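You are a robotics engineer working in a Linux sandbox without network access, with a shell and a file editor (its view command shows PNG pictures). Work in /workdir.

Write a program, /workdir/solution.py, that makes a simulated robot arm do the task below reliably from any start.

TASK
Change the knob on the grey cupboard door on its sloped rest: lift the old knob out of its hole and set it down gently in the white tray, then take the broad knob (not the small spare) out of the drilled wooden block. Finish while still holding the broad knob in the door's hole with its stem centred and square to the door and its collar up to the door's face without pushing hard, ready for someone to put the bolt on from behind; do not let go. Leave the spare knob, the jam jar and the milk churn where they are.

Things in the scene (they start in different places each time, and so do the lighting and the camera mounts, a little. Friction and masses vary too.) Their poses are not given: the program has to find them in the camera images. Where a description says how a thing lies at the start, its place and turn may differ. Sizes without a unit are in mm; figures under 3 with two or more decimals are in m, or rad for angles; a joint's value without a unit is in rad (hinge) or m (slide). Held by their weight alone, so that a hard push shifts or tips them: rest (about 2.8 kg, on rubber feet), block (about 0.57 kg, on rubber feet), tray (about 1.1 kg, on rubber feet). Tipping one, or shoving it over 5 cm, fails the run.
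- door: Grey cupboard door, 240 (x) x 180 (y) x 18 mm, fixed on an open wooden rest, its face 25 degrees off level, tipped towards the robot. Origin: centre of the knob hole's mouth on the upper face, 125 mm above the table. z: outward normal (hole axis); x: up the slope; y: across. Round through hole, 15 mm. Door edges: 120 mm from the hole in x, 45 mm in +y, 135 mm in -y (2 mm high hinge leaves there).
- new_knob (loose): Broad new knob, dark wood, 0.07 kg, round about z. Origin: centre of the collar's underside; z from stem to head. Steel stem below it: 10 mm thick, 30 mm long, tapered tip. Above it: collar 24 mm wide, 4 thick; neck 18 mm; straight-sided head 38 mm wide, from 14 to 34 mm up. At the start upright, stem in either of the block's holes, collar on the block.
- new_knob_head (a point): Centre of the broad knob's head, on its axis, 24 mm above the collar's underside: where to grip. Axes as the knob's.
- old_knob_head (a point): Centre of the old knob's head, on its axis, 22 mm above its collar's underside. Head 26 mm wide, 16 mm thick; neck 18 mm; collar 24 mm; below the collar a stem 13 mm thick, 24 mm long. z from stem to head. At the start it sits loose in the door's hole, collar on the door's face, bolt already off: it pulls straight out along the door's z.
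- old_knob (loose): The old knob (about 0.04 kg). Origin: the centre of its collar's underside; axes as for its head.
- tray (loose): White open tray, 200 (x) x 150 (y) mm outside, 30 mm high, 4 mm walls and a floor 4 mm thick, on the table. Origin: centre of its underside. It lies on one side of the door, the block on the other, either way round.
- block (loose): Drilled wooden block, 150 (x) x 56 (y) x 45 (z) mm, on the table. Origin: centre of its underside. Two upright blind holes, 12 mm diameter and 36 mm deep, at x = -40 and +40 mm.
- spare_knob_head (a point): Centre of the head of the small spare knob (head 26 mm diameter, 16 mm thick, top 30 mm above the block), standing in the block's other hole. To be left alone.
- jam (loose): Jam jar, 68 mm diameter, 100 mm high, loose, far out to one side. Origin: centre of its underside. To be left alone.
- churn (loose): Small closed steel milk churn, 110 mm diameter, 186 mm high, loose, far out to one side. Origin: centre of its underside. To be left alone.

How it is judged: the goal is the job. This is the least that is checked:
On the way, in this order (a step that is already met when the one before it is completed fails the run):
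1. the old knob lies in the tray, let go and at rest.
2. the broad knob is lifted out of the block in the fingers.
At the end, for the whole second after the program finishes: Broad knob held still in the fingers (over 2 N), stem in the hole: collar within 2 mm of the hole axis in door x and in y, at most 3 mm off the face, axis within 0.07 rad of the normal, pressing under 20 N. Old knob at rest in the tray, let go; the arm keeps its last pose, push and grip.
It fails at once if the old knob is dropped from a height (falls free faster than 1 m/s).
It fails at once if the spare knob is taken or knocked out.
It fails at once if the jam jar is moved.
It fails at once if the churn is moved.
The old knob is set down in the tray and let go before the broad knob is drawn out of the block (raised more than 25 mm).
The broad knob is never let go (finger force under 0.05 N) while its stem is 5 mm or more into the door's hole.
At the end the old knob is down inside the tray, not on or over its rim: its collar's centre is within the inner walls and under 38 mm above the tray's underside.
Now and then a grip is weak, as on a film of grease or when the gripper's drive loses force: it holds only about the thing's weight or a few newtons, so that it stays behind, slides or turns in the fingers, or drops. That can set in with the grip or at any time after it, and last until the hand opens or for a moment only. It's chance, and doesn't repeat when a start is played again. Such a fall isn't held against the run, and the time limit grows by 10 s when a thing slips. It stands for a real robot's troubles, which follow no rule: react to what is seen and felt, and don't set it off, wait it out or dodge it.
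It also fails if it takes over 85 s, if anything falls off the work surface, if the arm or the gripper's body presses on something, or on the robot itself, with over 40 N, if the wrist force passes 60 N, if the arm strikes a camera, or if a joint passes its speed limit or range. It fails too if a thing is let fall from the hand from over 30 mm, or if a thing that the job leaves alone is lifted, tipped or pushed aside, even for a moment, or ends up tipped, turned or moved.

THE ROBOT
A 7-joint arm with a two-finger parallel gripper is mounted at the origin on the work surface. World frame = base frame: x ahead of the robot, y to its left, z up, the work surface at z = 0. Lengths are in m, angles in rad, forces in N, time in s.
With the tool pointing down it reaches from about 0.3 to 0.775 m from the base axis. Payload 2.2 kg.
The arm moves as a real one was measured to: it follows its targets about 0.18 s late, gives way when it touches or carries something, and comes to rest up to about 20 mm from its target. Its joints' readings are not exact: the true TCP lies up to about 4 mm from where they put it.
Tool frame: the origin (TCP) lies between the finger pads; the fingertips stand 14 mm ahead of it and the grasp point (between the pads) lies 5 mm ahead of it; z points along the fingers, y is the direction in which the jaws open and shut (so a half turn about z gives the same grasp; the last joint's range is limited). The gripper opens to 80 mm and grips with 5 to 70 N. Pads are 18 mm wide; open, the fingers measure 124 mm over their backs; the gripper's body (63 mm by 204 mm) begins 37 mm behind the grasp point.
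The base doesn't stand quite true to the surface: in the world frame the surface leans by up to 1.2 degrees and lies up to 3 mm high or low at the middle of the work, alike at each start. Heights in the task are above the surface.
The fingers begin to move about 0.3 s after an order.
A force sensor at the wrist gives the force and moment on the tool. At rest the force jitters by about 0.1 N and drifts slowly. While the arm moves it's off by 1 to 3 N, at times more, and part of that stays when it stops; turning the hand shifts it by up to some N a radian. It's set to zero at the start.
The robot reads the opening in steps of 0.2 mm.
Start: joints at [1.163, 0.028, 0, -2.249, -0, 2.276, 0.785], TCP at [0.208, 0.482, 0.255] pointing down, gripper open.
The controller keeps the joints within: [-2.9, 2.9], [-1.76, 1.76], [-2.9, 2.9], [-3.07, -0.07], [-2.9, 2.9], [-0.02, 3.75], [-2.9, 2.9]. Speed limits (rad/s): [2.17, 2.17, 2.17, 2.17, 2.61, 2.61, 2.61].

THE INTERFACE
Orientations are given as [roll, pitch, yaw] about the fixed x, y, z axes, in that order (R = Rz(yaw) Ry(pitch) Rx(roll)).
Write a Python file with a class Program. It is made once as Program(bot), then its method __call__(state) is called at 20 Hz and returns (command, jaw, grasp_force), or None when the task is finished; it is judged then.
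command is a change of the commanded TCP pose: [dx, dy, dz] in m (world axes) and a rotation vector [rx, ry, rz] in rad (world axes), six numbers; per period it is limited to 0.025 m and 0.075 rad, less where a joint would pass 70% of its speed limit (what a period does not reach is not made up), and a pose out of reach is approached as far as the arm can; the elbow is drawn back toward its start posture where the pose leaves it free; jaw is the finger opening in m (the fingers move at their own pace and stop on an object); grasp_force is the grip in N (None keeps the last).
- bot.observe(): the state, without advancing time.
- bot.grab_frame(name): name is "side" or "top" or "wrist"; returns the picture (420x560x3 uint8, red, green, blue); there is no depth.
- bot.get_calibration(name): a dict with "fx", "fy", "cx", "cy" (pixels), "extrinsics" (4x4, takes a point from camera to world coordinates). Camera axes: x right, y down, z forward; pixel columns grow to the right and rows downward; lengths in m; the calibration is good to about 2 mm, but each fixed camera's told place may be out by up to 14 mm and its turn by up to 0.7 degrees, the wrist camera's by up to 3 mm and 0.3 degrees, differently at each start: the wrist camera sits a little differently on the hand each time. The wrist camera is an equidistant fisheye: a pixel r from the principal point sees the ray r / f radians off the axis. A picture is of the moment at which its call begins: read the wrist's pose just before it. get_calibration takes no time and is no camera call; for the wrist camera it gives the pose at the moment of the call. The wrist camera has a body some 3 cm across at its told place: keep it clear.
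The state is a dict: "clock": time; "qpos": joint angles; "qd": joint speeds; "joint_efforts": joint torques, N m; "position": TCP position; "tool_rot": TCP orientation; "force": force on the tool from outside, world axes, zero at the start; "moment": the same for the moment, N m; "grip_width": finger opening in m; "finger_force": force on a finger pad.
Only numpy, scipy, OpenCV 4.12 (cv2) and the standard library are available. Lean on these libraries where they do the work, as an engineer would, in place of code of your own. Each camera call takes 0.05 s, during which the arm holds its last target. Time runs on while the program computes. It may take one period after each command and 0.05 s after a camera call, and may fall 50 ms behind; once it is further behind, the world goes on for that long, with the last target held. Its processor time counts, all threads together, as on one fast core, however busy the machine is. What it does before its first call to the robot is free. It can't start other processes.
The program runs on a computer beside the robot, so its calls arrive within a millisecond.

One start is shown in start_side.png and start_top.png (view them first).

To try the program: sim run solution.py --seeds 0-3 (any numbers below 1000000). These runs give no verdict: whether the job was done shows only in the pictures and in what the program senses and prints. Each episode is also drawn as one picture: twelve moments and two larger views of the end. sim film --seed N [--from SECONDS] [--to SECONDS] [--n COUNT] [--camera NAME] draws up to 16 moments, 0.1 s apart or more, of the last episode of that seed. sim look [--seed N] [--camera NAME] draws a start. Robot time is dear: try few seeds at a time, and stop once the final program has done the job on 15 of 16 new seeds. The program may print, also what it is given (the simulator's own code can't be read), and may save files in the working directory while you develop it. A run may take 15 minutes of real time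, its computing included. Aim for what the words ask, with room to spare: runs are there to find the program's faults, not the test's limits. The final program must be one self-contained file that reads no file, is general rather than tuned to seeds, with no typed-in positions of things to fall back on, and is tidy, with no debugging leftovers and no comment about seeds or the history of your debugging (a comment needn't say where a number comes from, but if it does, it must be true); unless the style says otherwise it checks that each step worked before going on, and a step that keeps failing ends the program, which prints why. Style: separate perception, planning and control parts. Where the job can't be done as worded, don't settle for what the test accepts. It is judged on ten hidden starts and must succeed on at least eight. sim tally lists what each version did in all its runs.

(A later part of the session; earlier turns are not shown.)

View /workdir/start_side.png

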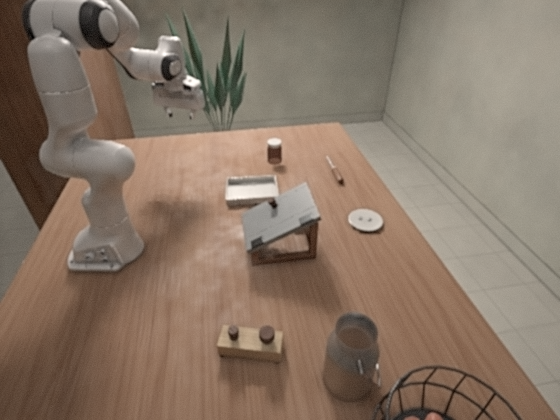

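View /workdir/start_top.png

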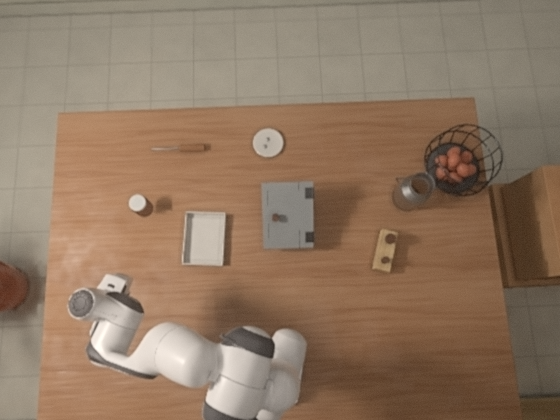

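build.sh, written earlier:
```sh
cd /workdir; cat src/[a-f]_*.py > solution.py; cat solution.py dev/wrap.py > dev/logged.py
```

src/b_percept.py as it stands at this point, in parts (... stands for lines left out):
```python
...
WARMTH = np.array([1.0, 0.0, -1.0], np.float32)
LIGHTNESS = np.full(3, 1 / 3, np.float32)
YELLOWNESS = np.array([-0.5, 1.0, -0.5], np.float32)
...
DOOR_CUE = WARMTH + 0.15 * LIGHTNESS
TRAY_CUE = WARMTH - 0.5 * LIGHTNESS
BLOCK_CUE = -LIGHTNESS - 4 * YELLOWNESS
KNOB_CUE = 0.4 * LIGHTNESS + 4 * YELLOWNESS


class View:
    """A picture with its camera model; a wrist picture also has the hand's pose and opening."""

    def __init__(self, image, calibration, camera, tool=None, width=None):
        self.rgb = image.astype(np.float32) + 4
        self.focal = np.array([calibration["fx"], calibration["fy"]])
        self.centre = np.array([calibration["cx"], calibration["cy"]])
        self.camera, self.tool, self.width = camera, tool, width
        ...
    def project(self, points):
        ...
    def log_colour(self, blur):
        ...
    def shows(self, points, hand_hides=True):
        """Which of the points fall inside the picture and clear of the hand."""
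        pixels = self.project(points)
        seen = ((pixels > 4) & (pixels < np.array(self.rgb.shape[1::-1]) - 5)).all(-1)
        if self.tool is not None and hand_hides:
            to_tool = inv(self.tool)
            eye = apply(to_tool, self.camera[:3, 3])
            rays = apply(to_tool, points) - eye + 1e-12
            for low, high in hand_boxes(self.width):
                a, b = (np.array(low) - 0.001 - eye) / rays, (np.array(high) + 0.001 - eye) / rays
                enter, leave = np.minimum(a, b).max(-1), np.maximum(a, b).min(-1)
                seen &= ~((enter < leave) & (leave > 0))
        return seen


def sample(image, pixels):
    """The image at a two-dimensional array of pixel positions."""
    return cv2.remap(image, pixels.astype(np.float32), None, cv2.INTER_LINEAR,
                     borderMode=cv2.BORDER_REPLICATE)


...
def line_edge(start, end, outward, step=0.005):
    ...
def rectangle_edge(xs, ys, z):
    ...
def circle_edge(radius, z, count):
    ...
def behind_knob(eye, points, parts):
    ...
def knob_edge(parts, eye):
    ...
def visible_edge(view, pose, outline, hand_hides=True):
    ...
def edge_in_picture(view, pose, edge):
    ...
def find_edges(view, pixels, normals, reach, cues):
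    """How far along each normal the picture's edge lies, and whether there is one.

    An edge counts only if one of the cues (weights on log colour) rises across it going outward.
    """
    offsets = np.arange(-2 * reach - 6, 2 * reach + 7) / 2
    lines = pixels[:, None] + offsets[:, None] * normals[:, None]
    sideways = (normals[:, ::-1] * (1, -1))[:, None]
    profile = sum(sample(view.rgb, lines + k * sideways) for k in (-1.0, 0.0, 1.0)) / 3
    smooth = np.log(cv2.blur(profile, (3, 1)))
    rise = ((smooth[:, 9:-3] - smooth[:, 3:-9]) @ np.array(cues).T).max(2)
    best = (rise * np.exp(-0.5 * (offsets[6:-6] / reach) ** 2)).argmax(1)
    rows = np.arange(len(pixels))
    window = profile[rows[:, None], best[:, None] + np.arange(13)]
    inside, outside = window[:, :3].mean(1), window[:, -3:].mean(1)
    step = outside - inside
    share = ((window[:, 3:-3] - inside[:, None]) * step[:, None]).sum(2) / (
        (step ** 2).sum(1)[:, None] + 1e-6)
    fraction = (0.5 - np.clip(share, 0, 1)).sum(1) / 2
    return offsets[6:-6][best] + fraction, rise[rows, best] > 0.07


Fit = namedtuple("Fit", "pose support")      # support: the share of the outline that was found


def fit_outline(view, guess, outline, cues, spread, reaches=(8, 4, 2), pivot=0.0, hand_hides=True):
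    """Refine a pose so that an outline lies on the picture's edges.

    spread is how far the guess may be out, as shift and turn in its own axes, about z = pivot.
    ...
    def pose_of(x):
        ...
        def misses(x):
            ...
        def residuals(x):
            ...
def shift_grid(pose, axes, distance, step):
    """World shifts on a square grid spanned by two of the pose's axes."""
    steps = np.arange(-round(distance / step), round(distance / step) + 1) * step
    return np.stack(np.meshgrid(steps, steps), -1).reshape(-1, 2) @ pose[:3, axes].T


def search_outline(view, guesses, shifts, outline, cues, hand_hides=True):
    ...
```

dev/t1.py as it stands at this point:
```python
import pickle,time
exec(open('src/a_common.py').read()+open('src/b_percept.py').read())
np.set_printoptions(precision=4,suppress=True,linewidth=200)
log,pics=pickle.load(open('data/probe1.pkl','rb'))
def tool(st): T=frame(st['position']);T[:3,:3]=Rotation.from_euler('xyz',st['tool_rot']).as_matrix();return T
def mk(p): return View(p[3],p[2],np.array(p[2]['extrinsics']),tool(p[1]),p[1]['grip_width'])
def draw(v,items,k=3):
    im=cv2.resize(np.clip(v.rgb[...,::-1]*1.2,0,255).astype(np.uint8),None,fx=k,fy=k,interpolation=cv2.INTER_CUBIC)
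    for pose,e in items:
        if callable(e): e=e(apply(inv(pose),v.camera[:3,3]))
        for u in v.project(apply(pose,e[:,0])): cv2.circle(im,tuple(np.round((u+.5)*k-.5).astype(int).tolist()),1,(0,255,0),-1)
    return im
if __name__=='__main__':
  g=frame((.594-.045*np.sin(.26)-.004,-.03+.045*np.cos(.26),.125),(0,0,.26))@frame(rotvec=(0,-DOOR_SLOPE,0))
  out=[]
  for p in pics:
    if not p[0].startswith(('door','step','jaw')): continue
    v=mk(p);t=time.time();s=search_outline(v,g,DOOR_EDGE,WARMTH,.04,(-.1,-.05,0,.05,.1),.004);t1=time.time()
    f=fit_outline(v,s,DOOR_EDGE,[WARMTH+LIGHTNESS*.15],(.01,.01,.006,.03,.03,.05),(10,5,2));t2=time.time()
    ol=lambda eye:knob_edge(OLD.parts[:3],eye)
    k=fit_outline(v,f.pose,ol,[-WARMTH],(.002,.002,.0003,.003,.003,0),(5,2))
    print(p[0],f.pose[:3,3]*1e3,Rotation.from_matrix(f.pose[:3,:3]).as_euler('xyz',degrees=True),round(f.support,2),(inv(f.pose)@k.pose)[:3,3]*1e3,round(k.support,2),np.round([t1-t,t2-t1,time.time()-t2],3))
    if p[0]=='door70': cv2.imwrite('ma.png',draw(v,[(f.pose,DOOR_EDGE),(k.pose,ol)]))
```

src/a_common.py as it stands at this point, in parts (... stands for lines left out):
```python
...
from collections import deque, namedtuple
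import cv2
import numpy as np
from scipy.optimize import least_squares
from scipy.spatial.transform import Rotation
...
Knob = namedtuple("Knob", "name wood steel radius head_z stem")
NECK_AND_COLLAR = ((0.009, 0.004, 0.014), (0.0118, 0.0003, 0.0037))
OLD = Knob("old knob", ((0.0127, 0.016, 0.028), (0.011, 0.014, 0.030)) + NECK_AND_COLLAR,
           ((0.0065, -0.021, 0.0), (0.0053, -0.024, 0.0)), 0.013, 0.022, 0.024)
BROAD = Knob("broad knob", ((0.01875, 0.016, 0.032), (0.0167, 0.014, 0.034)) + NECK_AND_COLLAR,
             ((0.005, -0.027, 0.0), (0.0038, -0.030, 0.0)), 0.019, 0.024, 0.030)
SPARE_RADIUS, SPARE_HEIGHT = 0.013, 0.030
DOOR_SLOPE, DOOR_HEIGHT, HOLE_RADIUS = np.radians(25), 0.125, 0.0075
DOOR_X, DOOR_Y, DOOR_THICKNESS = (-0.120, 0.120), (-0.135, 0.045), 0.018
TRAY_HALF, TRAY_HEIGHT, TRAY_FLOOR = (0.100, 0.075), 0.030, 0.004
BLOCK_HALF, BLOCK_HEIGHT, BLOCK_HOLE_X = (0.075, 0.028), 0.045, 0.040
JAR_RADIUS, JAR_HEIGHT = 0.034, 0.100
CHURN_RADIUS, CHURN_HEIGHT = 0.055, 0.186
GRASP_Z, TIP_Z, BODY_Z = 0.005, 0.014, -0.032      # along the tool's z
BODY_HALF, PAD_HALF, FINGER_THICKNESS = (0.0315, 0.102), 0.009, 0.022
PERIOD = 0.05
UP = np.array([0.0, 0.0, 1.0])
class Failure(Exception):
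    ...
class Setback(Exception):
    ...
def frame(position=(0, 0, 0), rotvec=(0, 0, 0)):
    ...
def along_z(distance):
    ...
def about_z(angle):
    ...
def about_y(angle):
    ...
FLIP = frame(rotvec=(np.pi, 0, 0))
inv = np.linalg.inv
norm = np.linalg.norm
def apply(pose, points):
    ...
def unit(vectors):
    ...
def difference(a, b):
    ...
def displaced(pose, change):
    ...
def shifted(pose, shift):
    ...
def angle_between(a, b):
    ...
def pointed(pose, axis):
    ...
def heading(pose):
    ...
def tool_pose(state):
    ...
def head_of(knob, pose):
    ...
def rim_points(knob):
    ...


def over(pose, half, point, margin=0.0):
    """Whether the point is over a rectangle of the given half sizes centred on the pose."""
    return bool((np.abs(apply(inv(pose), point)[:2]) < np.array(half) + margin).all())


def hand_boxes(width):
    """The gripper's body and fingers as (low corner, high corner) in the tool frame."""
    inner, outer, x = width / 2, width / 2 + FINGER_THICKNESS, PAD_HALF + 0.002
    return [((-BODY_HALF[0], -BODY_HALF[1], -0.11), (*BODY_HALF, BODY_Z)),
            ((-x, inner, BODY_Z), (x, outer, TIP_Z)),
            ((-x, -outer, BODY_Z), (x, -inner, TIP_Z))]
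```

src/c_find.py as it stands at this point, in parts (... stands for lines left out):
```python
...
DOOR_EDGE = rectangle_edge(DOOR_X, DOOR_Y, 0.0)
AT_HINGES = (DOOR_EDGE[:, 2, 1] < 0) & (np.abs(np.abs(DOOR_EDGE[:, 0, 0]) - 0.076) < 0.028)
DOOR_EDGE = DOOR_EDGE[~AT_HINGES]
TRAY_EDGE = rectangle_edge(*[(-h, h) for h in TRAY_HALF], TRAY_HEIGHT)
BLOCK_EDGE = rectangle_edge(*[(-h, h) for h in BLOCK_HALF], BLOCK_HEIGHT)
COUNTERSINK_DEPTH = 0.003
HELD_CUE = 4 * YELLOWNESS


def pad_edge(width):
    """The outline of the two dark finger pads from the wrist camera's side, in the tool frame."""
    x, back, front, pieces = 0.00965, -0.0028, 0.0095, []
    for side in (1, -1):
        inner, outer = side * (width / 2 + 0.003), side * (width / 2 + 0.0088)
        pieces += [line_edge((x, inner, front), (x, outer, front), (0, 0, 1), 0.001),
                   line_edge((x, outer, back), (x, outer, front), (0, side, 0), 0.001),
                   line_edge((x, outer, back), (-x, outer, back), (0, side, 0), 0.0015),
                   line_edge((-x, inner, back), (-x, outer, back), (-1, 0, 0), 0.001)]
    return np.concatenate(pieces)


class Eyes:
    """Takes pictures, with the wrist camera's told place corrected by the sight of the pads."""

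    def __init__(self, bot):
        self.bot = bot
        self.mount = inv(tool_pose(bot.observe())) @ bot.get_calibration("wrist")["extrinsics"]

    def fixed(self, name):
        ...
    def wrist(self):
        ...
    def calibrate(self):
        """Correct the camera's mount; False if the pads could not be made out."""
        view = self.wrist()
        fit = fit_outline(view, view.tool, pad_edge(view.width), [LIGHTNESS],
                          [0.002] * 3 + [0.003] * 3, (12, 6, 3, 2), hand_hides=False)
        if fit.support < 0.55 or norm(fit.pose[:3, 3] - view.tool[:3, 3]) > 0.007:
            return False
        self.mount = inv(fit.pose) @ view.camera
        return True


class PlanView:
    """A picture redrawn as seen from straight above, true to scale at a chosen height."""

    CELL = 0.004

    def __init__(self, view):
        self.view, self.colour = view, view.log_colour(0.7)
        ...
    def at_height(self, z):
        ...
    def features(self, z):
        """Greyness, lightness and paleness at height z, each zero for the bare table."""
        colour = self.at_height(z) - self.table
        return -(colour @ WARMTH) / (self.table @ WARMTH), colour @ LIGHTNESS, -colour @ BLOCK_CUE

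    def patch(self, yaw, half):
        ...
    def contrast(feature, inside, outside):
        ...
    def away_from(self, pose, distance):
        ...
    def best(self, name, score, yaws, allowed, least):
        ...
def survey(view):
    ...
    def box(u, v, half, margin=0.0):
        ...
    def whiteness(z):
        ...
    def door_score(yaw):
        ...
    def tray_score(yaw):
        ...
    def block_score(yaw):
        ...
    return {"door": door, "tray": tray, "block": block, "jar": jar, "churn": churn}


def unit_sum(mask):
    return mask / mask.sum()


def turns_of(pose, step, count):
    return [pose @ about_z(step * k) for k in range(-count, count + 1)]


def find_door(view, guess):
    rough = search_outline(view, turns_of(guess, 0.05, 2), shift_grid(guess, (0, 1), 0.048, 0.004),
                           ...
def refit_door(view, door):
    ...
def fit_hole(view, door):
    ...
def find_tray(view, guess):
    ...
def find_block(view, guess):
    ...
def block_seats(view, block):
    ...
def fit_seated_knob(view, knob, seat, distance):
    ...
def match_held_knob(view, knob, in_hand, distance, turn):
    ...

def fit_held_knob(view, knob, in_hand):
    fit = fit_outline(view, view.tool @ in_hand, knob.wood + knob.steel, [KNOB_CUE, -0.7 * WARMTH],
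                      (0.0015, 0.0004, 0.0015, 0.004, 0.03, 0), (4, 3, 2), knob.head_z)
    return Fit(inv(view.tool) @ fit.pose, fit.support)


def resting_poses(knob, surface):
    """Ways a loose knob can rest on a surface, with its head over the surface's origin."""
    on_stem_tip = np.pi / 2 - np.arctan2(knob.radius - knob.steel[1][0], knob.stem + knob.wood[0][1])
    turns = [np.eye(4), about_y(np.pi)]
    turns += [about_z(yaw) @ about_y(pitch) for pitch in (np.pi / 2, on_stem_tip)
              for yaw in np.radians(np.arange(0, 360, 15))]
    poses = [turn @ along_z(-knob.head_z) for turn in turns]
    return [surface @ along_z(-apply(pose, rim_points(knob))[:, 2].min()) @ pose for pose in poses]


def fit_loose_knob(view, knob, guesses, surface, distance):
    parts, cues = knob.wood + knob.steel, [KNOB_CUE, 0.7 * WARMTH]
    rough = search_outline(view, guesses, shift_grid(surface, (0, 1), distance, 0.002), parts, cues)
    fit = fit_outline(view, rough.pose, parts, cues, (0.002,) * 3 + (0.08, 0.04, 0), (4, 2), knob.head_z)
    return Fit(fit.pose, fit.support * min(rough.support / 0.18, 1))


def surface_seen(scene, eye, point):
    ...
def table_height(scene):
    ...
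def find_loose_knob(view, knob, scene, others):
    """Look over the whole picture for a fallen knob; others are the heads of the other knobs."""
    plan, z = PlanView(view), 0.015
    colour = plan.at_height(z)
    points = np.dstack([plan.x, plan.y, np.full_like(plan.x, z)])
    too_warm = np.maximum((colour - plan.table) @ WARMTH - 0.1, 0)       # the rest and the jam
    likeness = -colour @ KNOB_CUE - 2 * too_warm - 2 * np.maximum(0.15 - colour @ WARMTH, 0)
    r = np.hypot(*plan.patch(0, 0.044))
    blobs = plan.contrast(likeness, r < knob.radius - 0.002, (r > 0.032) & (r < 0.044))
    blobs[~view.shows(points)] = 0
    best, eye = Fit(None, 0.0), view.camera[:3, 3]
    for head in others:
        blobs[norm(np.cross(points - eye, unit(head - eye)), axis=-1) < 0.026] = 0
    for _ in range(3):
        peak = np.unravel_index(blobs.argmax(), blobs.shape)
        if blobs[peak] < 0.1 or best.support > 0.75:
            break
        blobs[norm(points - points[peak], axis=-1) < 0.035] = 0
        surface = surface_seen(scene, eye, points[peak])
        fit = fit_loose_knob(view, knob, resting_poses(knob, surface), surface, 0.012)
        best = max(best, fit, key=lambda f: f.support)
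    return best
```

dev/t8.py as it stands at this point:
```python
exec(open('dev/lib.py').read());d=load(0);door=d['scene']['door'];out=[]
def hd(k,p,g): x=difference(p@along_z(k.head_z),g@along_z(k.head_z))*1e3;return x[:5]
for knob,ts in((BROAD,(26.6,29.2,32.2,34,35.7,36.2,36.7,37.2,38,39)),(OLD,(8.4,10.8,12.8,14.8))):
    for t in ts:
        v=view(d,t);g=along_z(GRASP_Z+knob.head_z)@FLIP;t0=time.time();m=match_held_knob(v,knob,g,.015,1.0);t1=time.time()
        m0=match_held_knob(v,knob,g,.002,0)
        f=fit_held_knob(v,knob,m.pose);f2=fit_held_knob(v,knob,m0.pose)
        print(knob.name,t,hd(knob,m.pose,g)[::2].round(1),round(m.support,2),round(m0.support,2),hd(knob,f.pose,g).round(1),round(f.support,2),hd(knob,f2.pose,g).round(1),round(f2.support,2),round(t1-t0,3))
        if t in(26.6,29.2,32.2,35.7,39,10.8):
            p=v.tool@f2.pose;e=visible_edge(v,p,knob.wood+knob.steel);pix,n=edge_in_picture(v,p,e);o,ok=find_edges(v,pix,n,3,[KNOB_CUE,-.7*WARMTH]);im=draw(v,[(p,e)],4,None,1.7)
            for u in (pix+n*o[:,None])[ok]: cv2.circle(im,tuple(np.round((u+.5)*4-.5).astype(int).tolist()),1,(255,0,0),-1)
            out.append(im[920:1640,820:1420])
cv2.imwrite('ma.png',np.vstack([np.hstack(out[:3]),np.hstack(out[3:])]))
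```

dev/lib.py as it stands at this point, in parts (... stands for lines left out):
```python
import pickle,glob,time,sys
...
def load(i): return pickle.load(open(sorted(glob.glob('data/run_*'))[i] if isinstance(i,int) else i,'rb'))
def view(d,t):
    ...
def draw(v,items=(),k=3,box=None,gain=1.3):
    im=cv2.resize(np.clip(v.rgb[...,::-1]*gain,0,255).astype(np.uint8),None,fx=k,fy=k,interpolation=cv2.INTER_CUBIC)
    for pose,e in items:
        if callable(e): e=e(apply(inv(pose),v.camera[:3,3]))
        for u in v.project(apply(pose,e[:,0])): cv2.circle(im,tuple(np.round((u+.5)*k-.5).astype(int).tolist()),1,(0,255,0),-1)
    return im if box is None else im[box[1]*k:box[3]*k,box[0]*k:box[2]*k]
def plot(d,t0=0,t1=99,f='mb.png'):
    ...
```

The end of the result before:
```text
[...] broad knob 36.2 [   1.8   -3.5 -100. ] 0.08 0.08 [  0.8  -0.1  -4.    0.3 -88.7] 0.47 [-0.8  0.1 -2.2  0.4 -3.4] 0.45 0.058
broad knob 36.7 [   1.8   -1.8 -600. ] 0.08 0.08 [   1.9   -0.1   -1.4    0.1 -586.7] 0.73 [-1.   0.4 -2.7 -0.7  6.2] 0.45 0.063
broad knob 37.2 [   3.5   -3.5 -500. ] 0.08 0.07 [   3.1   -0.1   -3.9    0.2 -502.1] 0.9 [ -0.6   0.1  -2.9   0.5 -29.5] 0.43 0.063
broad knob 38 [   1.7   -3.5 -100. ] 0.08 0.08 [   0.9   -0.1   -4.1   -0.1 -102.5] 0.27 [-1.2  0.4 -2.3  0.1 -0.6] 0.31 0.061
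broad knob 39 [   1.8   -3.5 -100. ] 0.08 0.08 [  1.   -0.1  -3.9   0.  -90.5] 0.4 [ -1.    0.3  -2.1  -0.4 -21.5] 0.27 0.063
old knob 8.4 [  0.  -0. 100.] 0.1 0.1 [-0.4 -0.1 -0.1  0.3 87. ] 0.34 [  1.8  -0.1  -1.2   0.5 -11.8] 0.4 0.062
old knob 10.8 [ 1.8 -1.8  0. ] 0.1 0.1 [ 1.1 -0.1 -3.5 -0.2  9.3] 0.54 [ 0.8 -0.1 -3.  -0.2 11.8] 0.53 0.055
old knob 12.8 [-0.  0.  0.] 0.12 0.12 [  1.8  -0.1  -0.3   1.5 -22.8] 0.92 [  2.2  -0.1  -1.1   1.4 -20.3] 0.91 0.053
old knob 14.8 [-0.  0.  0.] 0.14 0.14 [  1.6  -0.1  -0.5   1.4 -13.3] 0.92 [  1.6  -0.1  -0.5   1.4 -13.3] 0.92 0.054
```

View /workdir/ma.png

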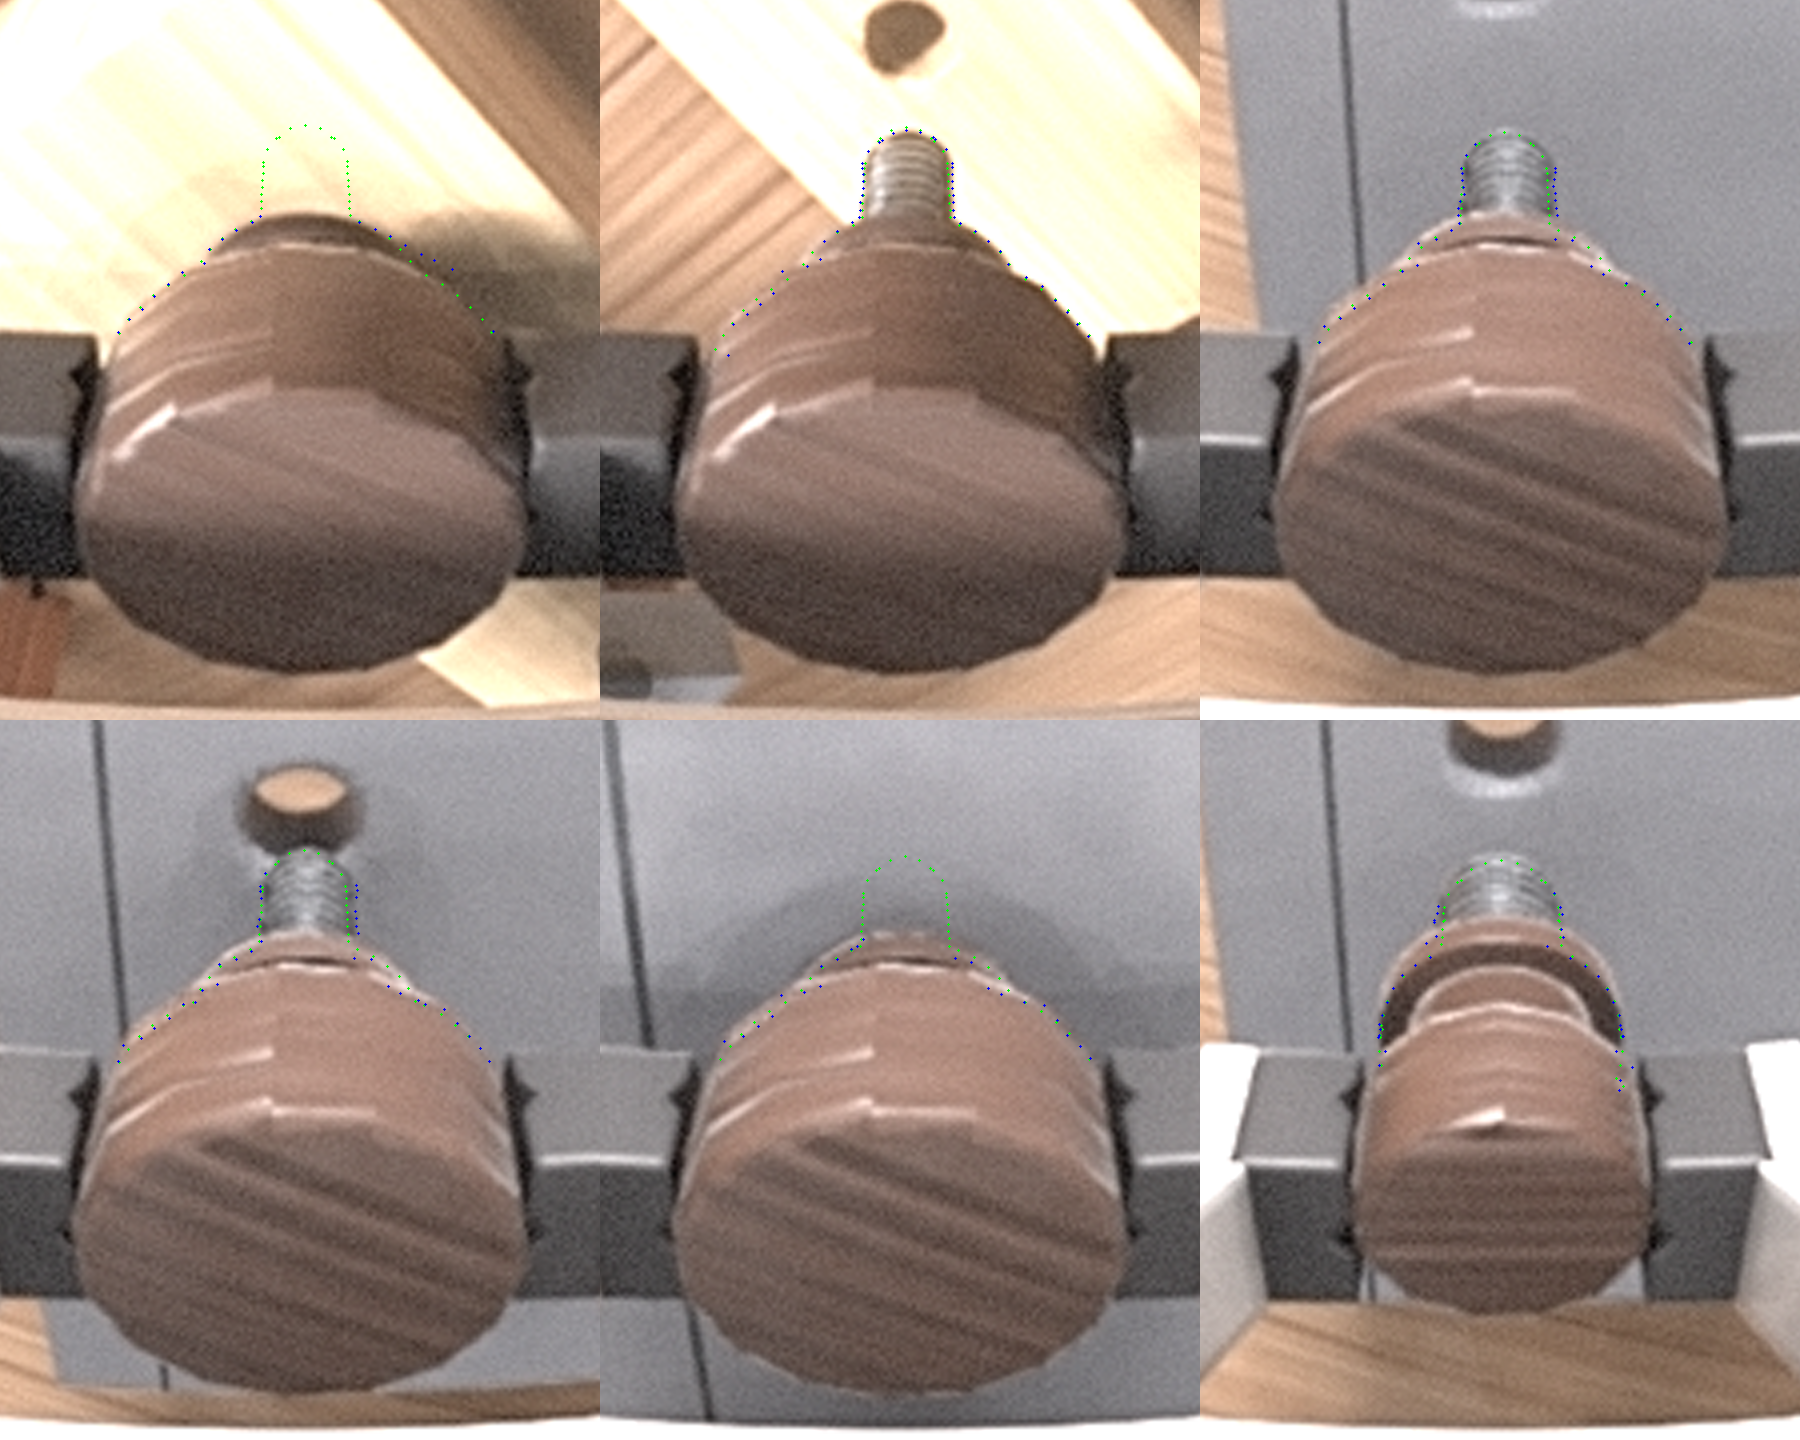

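```bash
cd /workdir; cat > src/b_percept.py <<'E'
# ======================================================================================
# PERCEPTION
# ======================================================================================

# Weights on log(red, green, blue). Wood is warm, paint and steel are not; the knobs are least yellow.
WARMTH = np.array([1.0, 0.0, -1.0], np.float32)
YELLOWNESS = np.array([-0.5, 1.0, -0.5], np.float32)
LIGHTNESS = np.full(3, 1 / 3, np.float32)

# An outline to look for. shape(eye) gives its edge points as seen from the eye; one of the cues
# rises on going outward across it; light is how much brightness counts in placing it exactly.
Outline = namedtuple("Outline", "shape cues light")
Fit = namedtuple("Fit", "pose support")


class View:
    """A picture with its camera model; a wrist picture also has the hand's pose and opening."""

    BODY_HIDES_TO = -0.042       # the body's front is rounded, so it hides less than its box

    def __init__(self, image, calibration, camera, tool=None, width=None):
        self.rgb = image.astype(np.float32) + 4
        self.focal = np.array([calibration["fx"], calibration["fy"]])
        self.centre = np.array([calibration["cx"], calibration["cy"]])
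        self.camera, self.eye, self.tool, self.width = camera, camera[:3, 3], tool, width
        self.blurred = {}

    def project(self, points):
        p = (points - self.eye) @ self.camera[:3, :3]
        if self.tool is None:
            scale = 1 / p[..., 2]
        else:
            off_axis = np.hypot(p[..., 0], p[..., 1]) + 1e-12
            scale = np.arctan2(off_axis, p[..., 2]) / off_axis
        return p[..., :2] * scale[..., None] * self.focal + self.centre

    def log_colour(self, blur):
        if blur not in self.blurred:
            self.blurred[blur] = np.log(cv2.GaussianBlur(self.rgb, (0, 0), blur))
        return self.blurred[blur]

    def shows(self, points, hand_hides=True):
        """Which of the points fall inside the picture and clear of the hand."""
        pixels = self.project(points)
        seen = ((pixels > 4) & (pixels < np.array(self.rgb.shape[1::-1]) - 5)).all(-1)
        if self.tool is not None and hand_hides:
            to_tool = inv(self.tool)
            eye = apply(to_tool, self.eye)
            rays = apply(to_tool, points) - eye + 1e-12
            for low, high in hand_boxes(self.width - 0.002, self.BODY_HIDES_TO):
                a, b = (np.array(low) - eye) / rays, (np.array(high) - eye) / rays
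                enter, leave = np.minimum(a, b).max(-1), np.maximum(a, b).min(-1)
                seen &= ~((enter < leave) & (leave > 0))
        return seen


def sample(image, pixels):
    """The image at a two-dimensional array of pixel positions."""
    return cv2.remap(image, pixels.astype(np.float32), None, cv2.INTER_LINEAR,
                     borderMode=cv2.BORDER_REPLICATE)


# ---- Edges. Each is an array (n, 3, 3) of point, tangent and outward direction. ----

def line_edge(start, end, outward, step=0.005):
    start, end = np.array(start, float), np.array(end, float)
    count = max(int(norm(end - start) / step), 1)
    points = start + ((np.arange(count) + 0.5) / count)[:, None] * (end - start)
    return np.stack(np.broadcast_arrays(points, unit(end - start), np.array(outward, float)), 1)


def rectangle_edge(xs, ys, z):
    return np.concatenate(
        [line_edge((x, ys[0], z), (x, ys[1], z), (side, 0, 0)) for x, side in zip(xs, (-1, 1))]
        + [line_edge((xs[0], y, z), (xs[1], y, z), (0, side, 0)) for y, side in zip(ys, (-1, 1))])


def circle_edge(radius, z, count):
    angles = np.arange(count) * 2 * np.pi / count
    x, y, zero = np.cos(angles), np.sin(angles), np.zeros(count)
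    return np.array([(radius * x, radius * y, zero + z), (-y, x, zero), (x, y, zero)]).transpose(2, 0, 1)


def meets_cylinders(eye, points, cylinders):
    """Which sight lines from the eye through the points meet a stack of cylinders on the z axis."""
    rays = points - eye + 1e-12
    a, b = (rays[..., :2] ** 2).sum(-1), rays[..., :2] @ eye[:2]
    hit = np.zeros(a.shape, bool)
    for radius, low, high in cylinders:
        root = b * b - a * (eye[:2] @ eye[:2] - radius ** 2)
        half = np.sqrt(np.maximum(root, 0))
        t0, t1 = (low - eye[2]) / rays[..., 2], (high - eye[2]) / rays[..., 2]
        hit |= (root > 0) & (np.maximum((-b - half) / a, np.minimum(t0, t1))
                             < np.minimum((-b + half) / a, np.maximum(t0, t1)))
    return hit


def silhouette(cylinders, whole, eye):
    """The part that some cylinders have in the silhouette of the whole stack."""
    pieces = []
    for radius, low, high in cylinders:
        pieces += [circle_edge(radius, z, int(radius * 3000) + 20) for z in (low, high)]
        if norm(eye[:2]) > 1.5 * radius:
            spread = np.arccos(radius / norm(eye[:2]))
            for angle in np.arctan2(eye[1], eye[0]) + np.array([spread, -spread]):
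                radial = np.array([np.cos(angle), np.sin(angle), 0])
                pieces.append(line_edge(radius * radial + low * UP, radius * radial + high * UP,
                                        radial, 0.002))
    edge = np.concatenate(pieces)
    across = unit(np.cross(edge[:, 1], edge[:, 0] - eye)) * 0.0002
    first, second = (meets_cylinders(eye, edge[:, 0] + step, whole) for step in (across, -across))
    edge[:, 2] = unit(np.where(first[:, None], -across, across))
    return edge[first != second]


# ---- Fitting outlines to a picture. ----

def outline_in_picture(view, pose, outline, hand_hides=True):
    """The visible points of an outline, with their pixels and outward unit normals."""
    edge = outline.shape(apply(inv(pose), view.eye))
    edge = edge[view.shows(apply(pose, edge[:, 0]), hand_hides)]
    pixels = view.project(apply(pose, edge[:, 0]))
    tangents = unit(view.project(apply(pose, edge[:, 0] + 1e-4 * edge[:, 1])) - pixels)
    outward = view.project(apply(pose, edge[:, 0] + 1e-4 * edge[:, 2])) - pixels
    normals = tangents[:, ::-1] * (1, -1)
    return edge[:, 0], pixels, normals * np.sign((normals * outward).sum(1))[:, None]


def find_edges(view, pixels, normals, reach, outline):
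    """How far along each normal the picture's edge lies, and whether there is one."""
    offsets = np.arange(-2 * reach - 6, 2 * reach + 7) / 2
    lines = pixels[:, None] + offsets[:, None] * normals[:, None]
    sideways = (normals[:, ::-1] * (1, -1))[:, None]
    profile = sum(sample(view.rgb, lines + k * sideways) for k in (-1.0, 0.0, 1.0)) / 3
    smooth = np.log(cv2.blur(profile, (3, 1)))
    rise = ((smooth[:, 9:-3] - smooth[:, 3:-9]) @ np.array(outline.cues).T).max(2)
    best = (rise * np.exp(-0.5 * (offsets[6:-6] / reach) ** 2)).argmax(1)

    rows = np.arange(len(pixels))
    window = profile[rows[:, None], best[:, None] + np.arange(13)]
    window = window - (1 - outline.light) * window.mean(2, keepdims=True)
    inside, outside = window[:, :3].mean(1), window[:, -3:].mean(1)
    step = outside - inside
    share = ((window[:, 3:-3] - inside[:, None]) * step[:, None]).sum(2) / (
        (step ** 2).sum(1)[:, None] + 1e-6)
    return offsets[6:-6][best] + (0.5 - np.clip(share, 0, 1)).sum(1) / 2, rise[rows, best] > 0.05


def fit_outlines(view, guess, outlines, spread, reaches, pivot=0.0, hand_hides=True):
    """Refine a pose so that outlines lie on the picture's edges; support is the share that do.

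    spread is how far the guess may be out, as shift and turn in its own axes, about z = pivot.
    reaches are the distances in pixels over which edges are sought in successive rounds.
    """
    spread, x = np.array(spread, float), np.zeros(6)

    def pose_of(x):
        change = x * spread
        return guess @ frame(change[:3] + pivot * UP, change[3:]) @ along_z(-pivot)

    for reach in reaches:
        matches, total = [np.zeros((0, 6))], 0
        for outline in outlines:
            points, pixels, normals = outline_in_picture(view, pose_of(x), outline, hand_hides)
            if len(points):
                offsets, found = find_edges(view, pixels, normals, reach, outline)
                matches.append(np.c_[points, normals, (pixels * normals).sum(1) + offsets][found])
                total += len(points)
        points, normals, wanted = np.split(np.concatenate(matches), (3, 5), axis=1)
        if len(points) < 10:
            return Fit(guess, 0.0)

        def misses(x):
            return (view.project(apply(pose_of(x), points)) * normals).sum(1) - wanted[:, 0]

        def residuals(x):
            miss = misses(x) / max(reach / 4, 0.7)
            return np.r_[0.7 * np.sign(miss) * np.sqrt(np.log1p(miss ** 2)), x]

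        x = least_squares(residuals, x, method="lm", xtol=1e-3, ftol=1e-3, max_nfev=60).x
    return Fit(pose_of(x), (np.abs(misses(x)) < 1.3).sum() / total)


def shift_grid(pose, axes, distance, step):
    """World shifts on a square grid spanned by two of the pose's axes."""
    steps = np.arange(-round(distance / step), round(distance / step) + 1) * step
    return np.stack(np.meshgrid(steps, steps), -1).reshape(-1, 2) @ pose[:3, axes].T


def search_outlines(view, guesses, shifts, outlines, hand_hides=True):
    """The best match among all shifts of all guesses; support is its mean contrast."""
    image, best = view.log_colour(1.5), Fit(guesses[0], -1.0)
    for guess in guesses:
        total, count = 0.0, 0
        for outline in outlines:
            points, _, normals = outline_in_picture(view, guess, outline, hand_hides)
            if len(points):
                stride = max(len(points) // 50, 1)
                pixels = view.project(apply(guess, points[::stride]) + shifts[:, None])
                step = 3 * normals[::stride]
                rise = (sample(image, pixels + step) - sample(image, pixels - step)) @ np.array(outline.cues).T
                total += np.clip(rise.max(2), -0.1, 0.3).mean(1) * len(points)
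                count += len(points)
        if count >= 15 and total.max() / count > best.support:
            best = Fit(shifted(guess, shifts[total.argmax()]), total.max() / count)
    return best


E
python3 - <<'E'
s=open('src/a_common.py').read()
s=s.replace("def hand_boxes(width):","def hand_boxes(width, body_z=BODY_Z):").replace("(*BODY_HALF, BODY_Z)","(*BODY_HALF, body_z)")
open('src/a_common.py','w').write(s)
s=open('src/c_find.py').read()
pad=s[s.index("def pad_edge"):s.index("class Eyes")]
eyes=s[s.index("class Eyes"):s.index("class PlanView")]
plan=s[s.index("class PlanView"):s.index("def turns_of")]
eyes=eyes.replace('''        fit = fit_outline(view, view.tool, pad_edge(view.width), [LIGHTNESS],
                          [0.002] * 3 + [0.003] * 3, (12, 6, 3, 2), hand_hides=False)''','''        pads = Outline(lambda _: pad_edge(view.width), [LIGHTNESS], 1.0)
        fit = fit_outlines(view, view.tool, [pads], [0.002] * 3 + [0.003] * 3, (12, 6, 3, 2),
                           hand_hides=False)''')
plan=plan.replace("-colour @ BLOCK_CUE","colour @ (LIGHTNESS + 4 * YELLOWNESS)")
new='''# ---- Taking pictures. ----

'''+pad+eyes+'''# ---- Finding things roughly, from above. ----

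'''+plan+'''# ---- Finding things exactly, with the wrist camera. ----

DOOR_EDGE = rectangle_edge(DOOR_X, DOOR_Y, 0.0)
AT_HINGES = (DOOR_EDGE[:, 2, 1] < 0) & (np.abs(np.abs(DOOR_EDGE[:, 0, 0]) - 0.076) < 0.028)
TRAY_EDGE = rectangle_edge(*[(-h, h) for h in TRAY_HALF], TRAY_HEIGHT)
BLOCK_EDGE = rectangle_edge(*[(-h, h) for h in BLOCK_HALF], BLOCK_HEIGHT)
COUNTERSINK_DEPTH = 0.003
KNOB_CUE = 0.4 * LIGHTNESS + 4 * YELLOWNESS


def door_edge(eye):
    """The edges of the door's face beyond which no side of the door shows."""
    edge = DOOR_EDGE[~AT_HINGES]
    return edge[((eye - edge[:, 0]) * edge[:, 2]).sum(1) < 0]


def hole_edge(eye):
    """The outline of what is seen right through the door's hole."""
    arcs = []
    for z, other in ((-COUNTERSINK_DEPTH, -DOOR_THICKNESS), (-DOOR_THICKNESS, -COUNTERSINK_DEPTH)):
        rim = circle_edge(HOLE_RADIUS, z, 60)
        at_other_rim = eye + (rim[:, 0] - eye) * (other - eye[2]) / (z - eye[2])
        arcs.append(rim[norm(at_other_rim[:, :2], axis=1) < HOLE_RADIUS - 0.001])
    return np.concatenate(arcs)


DOOR = Outline(door_edge, [WARMTH + 0.15 * LIGHTNESS], 1.0)
HOLE = Outline(hole_edge, [-WARMTH - 0.5 * LIGHTNESS], 1.0)
TRAY = Outline(lambda _: TRAY_EDGE, [WARMTH - 0.5 * LIGHTNESS], 1.0)
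BLOCK = Outline(lambda _: BLOCK_EDGE, [-LIGHTNESS - 4 * YELLOWNESS], 1.0)


def knob_outlines(knob, on_door, stem_shows=True):
    """Against the grey door the wood is told by hue alone, as its rim shines."""
    whole = knob.wood + knob.steel if stem_shows else knob.wood
    cues, light = ([-WARMTH, 4 * YELLOWNESS], 0.0) if on_door else ([KNOB_CUE, -0.7 * WARMTH], 1.0)
    outlines = [Outline(lambda eye: silhouette(knob.wood, whole, eye), cues, light)]
    if stem_shows:
        outlines.append(Outline(lambda eye: silhouette(knob.steel, whole, eye), [LIGHTNESS, WARMTH], 1.0))
    return outlines


def turns_of(pose, step, count):
    return [pose @ about_z(step * k) for k in range(-count, count + 1)]


def find_door(view, guess):
    rough = search_outlines(view, turns_of(guess, 0.05, 2), shift_grid(guess, (0, 1), 0.048, 0.004), [DOOR])
    return fit_outlines(view, rough.pose, [DOOR], (0.01, 0.01, 0.006, 0.012, 0.012, 0.05), (10, 5, 2))


def refit_door(view, door):
    return fit_outlines(view, door, [DOOR], (0.002,) * 3 + (0.001, 0.001, 0.004), (8, 4, 2))


def fit_hole(view, door):
    return fit_outlines(view, door, [HOLE], (0.002, 0.002, 0, 0, 0, 0), (5, 3, 2))


def find_tray(view, guess):
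    rough = search_outlines(view, turns_of(guess, 0.06, 3), shift_grid(guess, (0, 1), 0.036, 0.004), [TRAY])
    return fit_outlines(view, rough.pose, [TRAY], (0.01, 0.01, 0.002, 0.002, 0.002, 0.05), (8, 4, 2))


def find_block(view, guess):
    rough = search_outlines(view, turns_of(guess, 0.06, 3), shift_grid(guess, (0, 1), 0.033, 0.003), [BLOCK])
    return fit_outlines(view, rough.pose, [BLOCK], (0.01, 0.01, 0.002, 0.002, 0.002, 0.05), (6, 3, 2))


def block_seats(view, block):
    """The seats of the broad knob and of the spare, or None if the two can't be told apart."""
    seats = [block @ frame((x, 0, BLOCK_HEIGHT)) for x in (BLOCK_HOLE_X, -BLOCK_HOLE_X)]
    ring = circle_edge(0.0165, 0.028, 32)[:, 0]          # on a broad head, but beside a small one
    levels = [np.median(sample(view.log_colour(0.8), view.project(apply(seat, ring))[None]) @ KNOB_CUE)
              for seat in seats]
    if abs(levels[0] - levels[1]) < 0.12:
        return None
    return seats if levels[0] < levels[1] else seats[::-1]


def fit_seated_knob(view, knob, seat, on_door, distance):
    """The pose of a knob that stands on its collar within the given distance of the seat."""
    outlines = knob_outlines(knob, on_door, stem_shows=False)
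    rough = search_outlines(view, [seat], shift_grid(seat, (0, 1), distance, 0.001), outlines)
    if rough.support < 0.11:
        return Fit(seat, 0.0)
    return fit_outlines(view, rough.pose, outlines, (0.002, 0.002, 0.0005, 0, 0, 0), (4, 2))


def fit_held_knob(view, knob, in_hand, on_door, stem_shows, may_turn=0.02):
    """A held knob's pose in the tool frame. It can slide, and turn about the jaws' axis."""
    fit = fit_outlines(view, view.tool @ in_hand, knob_outlines(knob, on_door, stem_shows),
                       (0.0015, 0.0005, 0.0015, 0.003, may_turn, 0), (4, 3, 2), knob.head_z)
    return Fit(inv(view.tool) @ fit.pose, fit.support)


def search_held_knob(view, knob, in_hand, on_door, stem_shows):
    """As fit_held_knob, for a knob that may have moved a long way in the fingers."""
    outlines, fits = knob_outlines(knob, on_door, stem_shows), []
    for angle in np.arange(-3, 4) * 0.12 if stem_shows else [0.0]:
        guess = view.tool @ in_hand @ frame(knob.head_z * UP, (0, angle, 0)) @ along_z(-knob.head_z)
        rough = search_outlines(view, [guess], shift_grid(view.tool, (0, 2), 0.015, 0.0015), outlines, False)
        fit = fit_held_knob(view, knob, inv(view.tool) @ rough.pose, on_door, stem_shows, 0.06)
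        fits.append((fit.support + rough.support - 0.2 * abs(angle), fit))
    return max(fits, key=lambda scored: scored[0])[1]


'''+s[s.index("def resting_poses"):]
new=new.replace('''    parts, cues = knob.wood + knob.steel, [KNOB_CUE, 0.7 * WARMTH]
    rough = search_outline(view, guesses, shift_grid(surface, (0, 1), distance, 0.002), parts, cues)
    fit = fit_outline(view, rough.pose, parts, cues, (0.002,) * 3 + (0.08, 0.04, 0), (4, 2), knob.head_z)
''','''    outlines = knob_outlines(knob, on_door=False)
    rough = search_outlines(view, guesses, shift_grid(surface, (0, 1), distance, 0.002), outlines)
    fit = fit_outlines(view, rough.pose, outlines, (0.002,) * 3 + (0.08, 0.04, 0), (4, 2), knob.head_z)
''').replace("Fit(None, 0.0), view.camera[:3, 3]","Fit(None, 0.0), view.eye")
open('src/c_find.py','w').write(new)
s=open('dev/lib.py').read()
s=s.replace("if callable(e): e=e(apply(inv(pose),v.camera[:3,3]))","if isinstance(e,list): e=np.concatenate([o.shape(apply(inv(pose),v.eye)) for o in e])")
s+='''
def drawfit(v,pose,ols,k=4,box=None,gain=1.5):
    im=draw(v,[(pose,ols)],k,None,gain)
    for o in ols:
        _,pix,n=outline_in_picture(v,pose,o)
        if len(pix)==0: continue
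        f,ok=find_edges(v,pix,n,3,o)
        for u in (pix+n*f[:,None])[ok]: cv2.circle(im,tuple(np.round((u+.5)*k-.5).astype(int).tolist()),1,(255,0,0),-1)
    return im if box is None else im[box[1]*k:box[3]*k,box[0]*k:box[2]*k]
def hd(k,p,g=None):
    if g is None: g=along_z(GRASP_Z+k.head_z)@FLIP
    return (difference(p@along_z(k.head_z),g@along_z(k.head_z))*1e3)[:5].round(1)
'''
open('dev/lib.py','w').write(s)
E
sh build.sh; cat > dev/t8.py <<'E'
exec(open('dev/lib.py').read());d=load(0);door=d['scene']['door'];out=[]
for knob,ts in((BROAD,(26.6,29.2,32.2,34,35.7,36.2,36.7,37.2,38,39)),(OLD,(8.4,10.8,12.8,14.8))):
    for t in ts:
        v=view(d,t);g=along_z(GRASP_Z+knob.head_z)@FLIP;od=t>30 or t<11;st=t not in(26.6,8.4) and t<36.5
        t0=time.time();f=fit_held_knob(v,knob,g,od,st);t1=time.time();f2=search_held_knob(v,knob,frame((.004,0,.007))@g@about_y(.2*st),od,st)
        print(knob.name,t,hd(knob,f.pose),f.pose[:3,3]*1e3,round(f.support,2),hd(knob,f2.pose),round(f2.support,2),round(t1-t0,3),round(time.time()-t1,2))
        if t in(26.6,29.2,32.2,35.7,39,10.8): out.append(drawfit(v,v.tool@f.pose,knob_outlines(knob,od,st),4,(205,230,355,410)))
cv2.imwrite('ma.png',np.vstack([np.hstack(out[:3]),np.hstack(out[3:])]))
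E
python3 dev/t8.py
```

View /workdir/ma.png

```text
broad knob 26.6 [ 0.2  0.3 -2.9 -0.2 -3.5] [ 0.1   0.3  26.15] 0.9 [  0.7   0.3  -3.1  -0.3 -22.3] 0.89 0.012 0.02
broad knob 29.2 [-0.2  0.3 -2.6 -2.8 -9.3] [-0.44  0.37 26.44] 0.92 [  0.7   0.3  -3.2  -2.9 -21.3] 0.94 0.012 0.13
broad knob 32.2 [ -0.1   0.1  -2.7  -2.7 -12.2] [-0.36  0.15 26.25] 0.83 [  -1.    -0.1   -0.5    0.2 -251.9] 0.79 0.014 0.13
broad knob 34 [-0.1  0.1 -2.8 -2.3 -9.1] [-0.31  0.2  26.21] 0.82 [   0.1   -0.2   -1.2    0.2 -263.7] 0.82 0.013 0.12
broad knob 35.7 [-0.   0.2 -2.8 -3.1  0.3] [-0.03  0.24 26.19] 0.83 [   0.5   -0.1   -1.3    0.  -295.6] 0.84 0.013 0.12
broad knob 36.2 [ 0.   0.1 -2.8 -2.4 -6.1] [-0.13  0.15 26.19] 0.8 [   0.7   -0.    -1.5    0.1 -308.8] 0.85 0.013 0.12
broad knob 36.7 [ -0.    0.   -2.7  -0.4 -10.5] [-0.27  0.03 26.33] 1.0 [  0.2   0.   -2.8  -0.5 -17.2] 0.99 0.01 0.01
broad knob 37.2 [-0.1  0.  -2.6 -0.4 -9.5] [-0.37  0.06 26.4 ] 1.0 [  0.1   0.   -2.8  -0.4 -18.4] 0.97 0.011 0.02
broad knob 38 [  0.1   0.   -2.8  -0.3 -11. ] [-0.18  0.03 26.16] 1.0 [  0.2  -0.   -2.9  -0.1 -20.9] 0.99 0.009 0.01
broad knob 39 [ -0.    0.1  -2.7  -0.2 -12.3] [-0.34  0.08 26.28] 1.0 [  0.2   0.   -2.9  -0.1 -22.4] 0.99 0.01 0.01
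old knob 8.4 [ 1.6 -0.1 -1.1  0.4  7.9] [ 1.81 -0.14 25.88] 1.0 [  2.3  -0.1  -1.7   0.4 -10.2] 1.0 0.009 0.01
old knob 10.8 [  1.5  -0.1  -0.9   0.4 -12.5] [ 1.21 -0.14 26.11] 0.78 [  2.7  -0.1  -1.8   0.5 -43.9] 0.8 0.011 0.13
old knob 12.8 [  2.2  -0.1  -1.5   1.2 -15.8] [ 1.83 -0.16 25.46] 0.98 [  4.   -0.1  -3.    1.5 -40.6] 0.97 0.011 0.13
old knob 14.8 [  2.1  -0.1  -1.6   1.7 -12.1] [ 1.83 -0.12 25.44] 1.0 [  3.2  -0.1  -2.4   1.8 -27.7] 1.0 0.011 0.13
```

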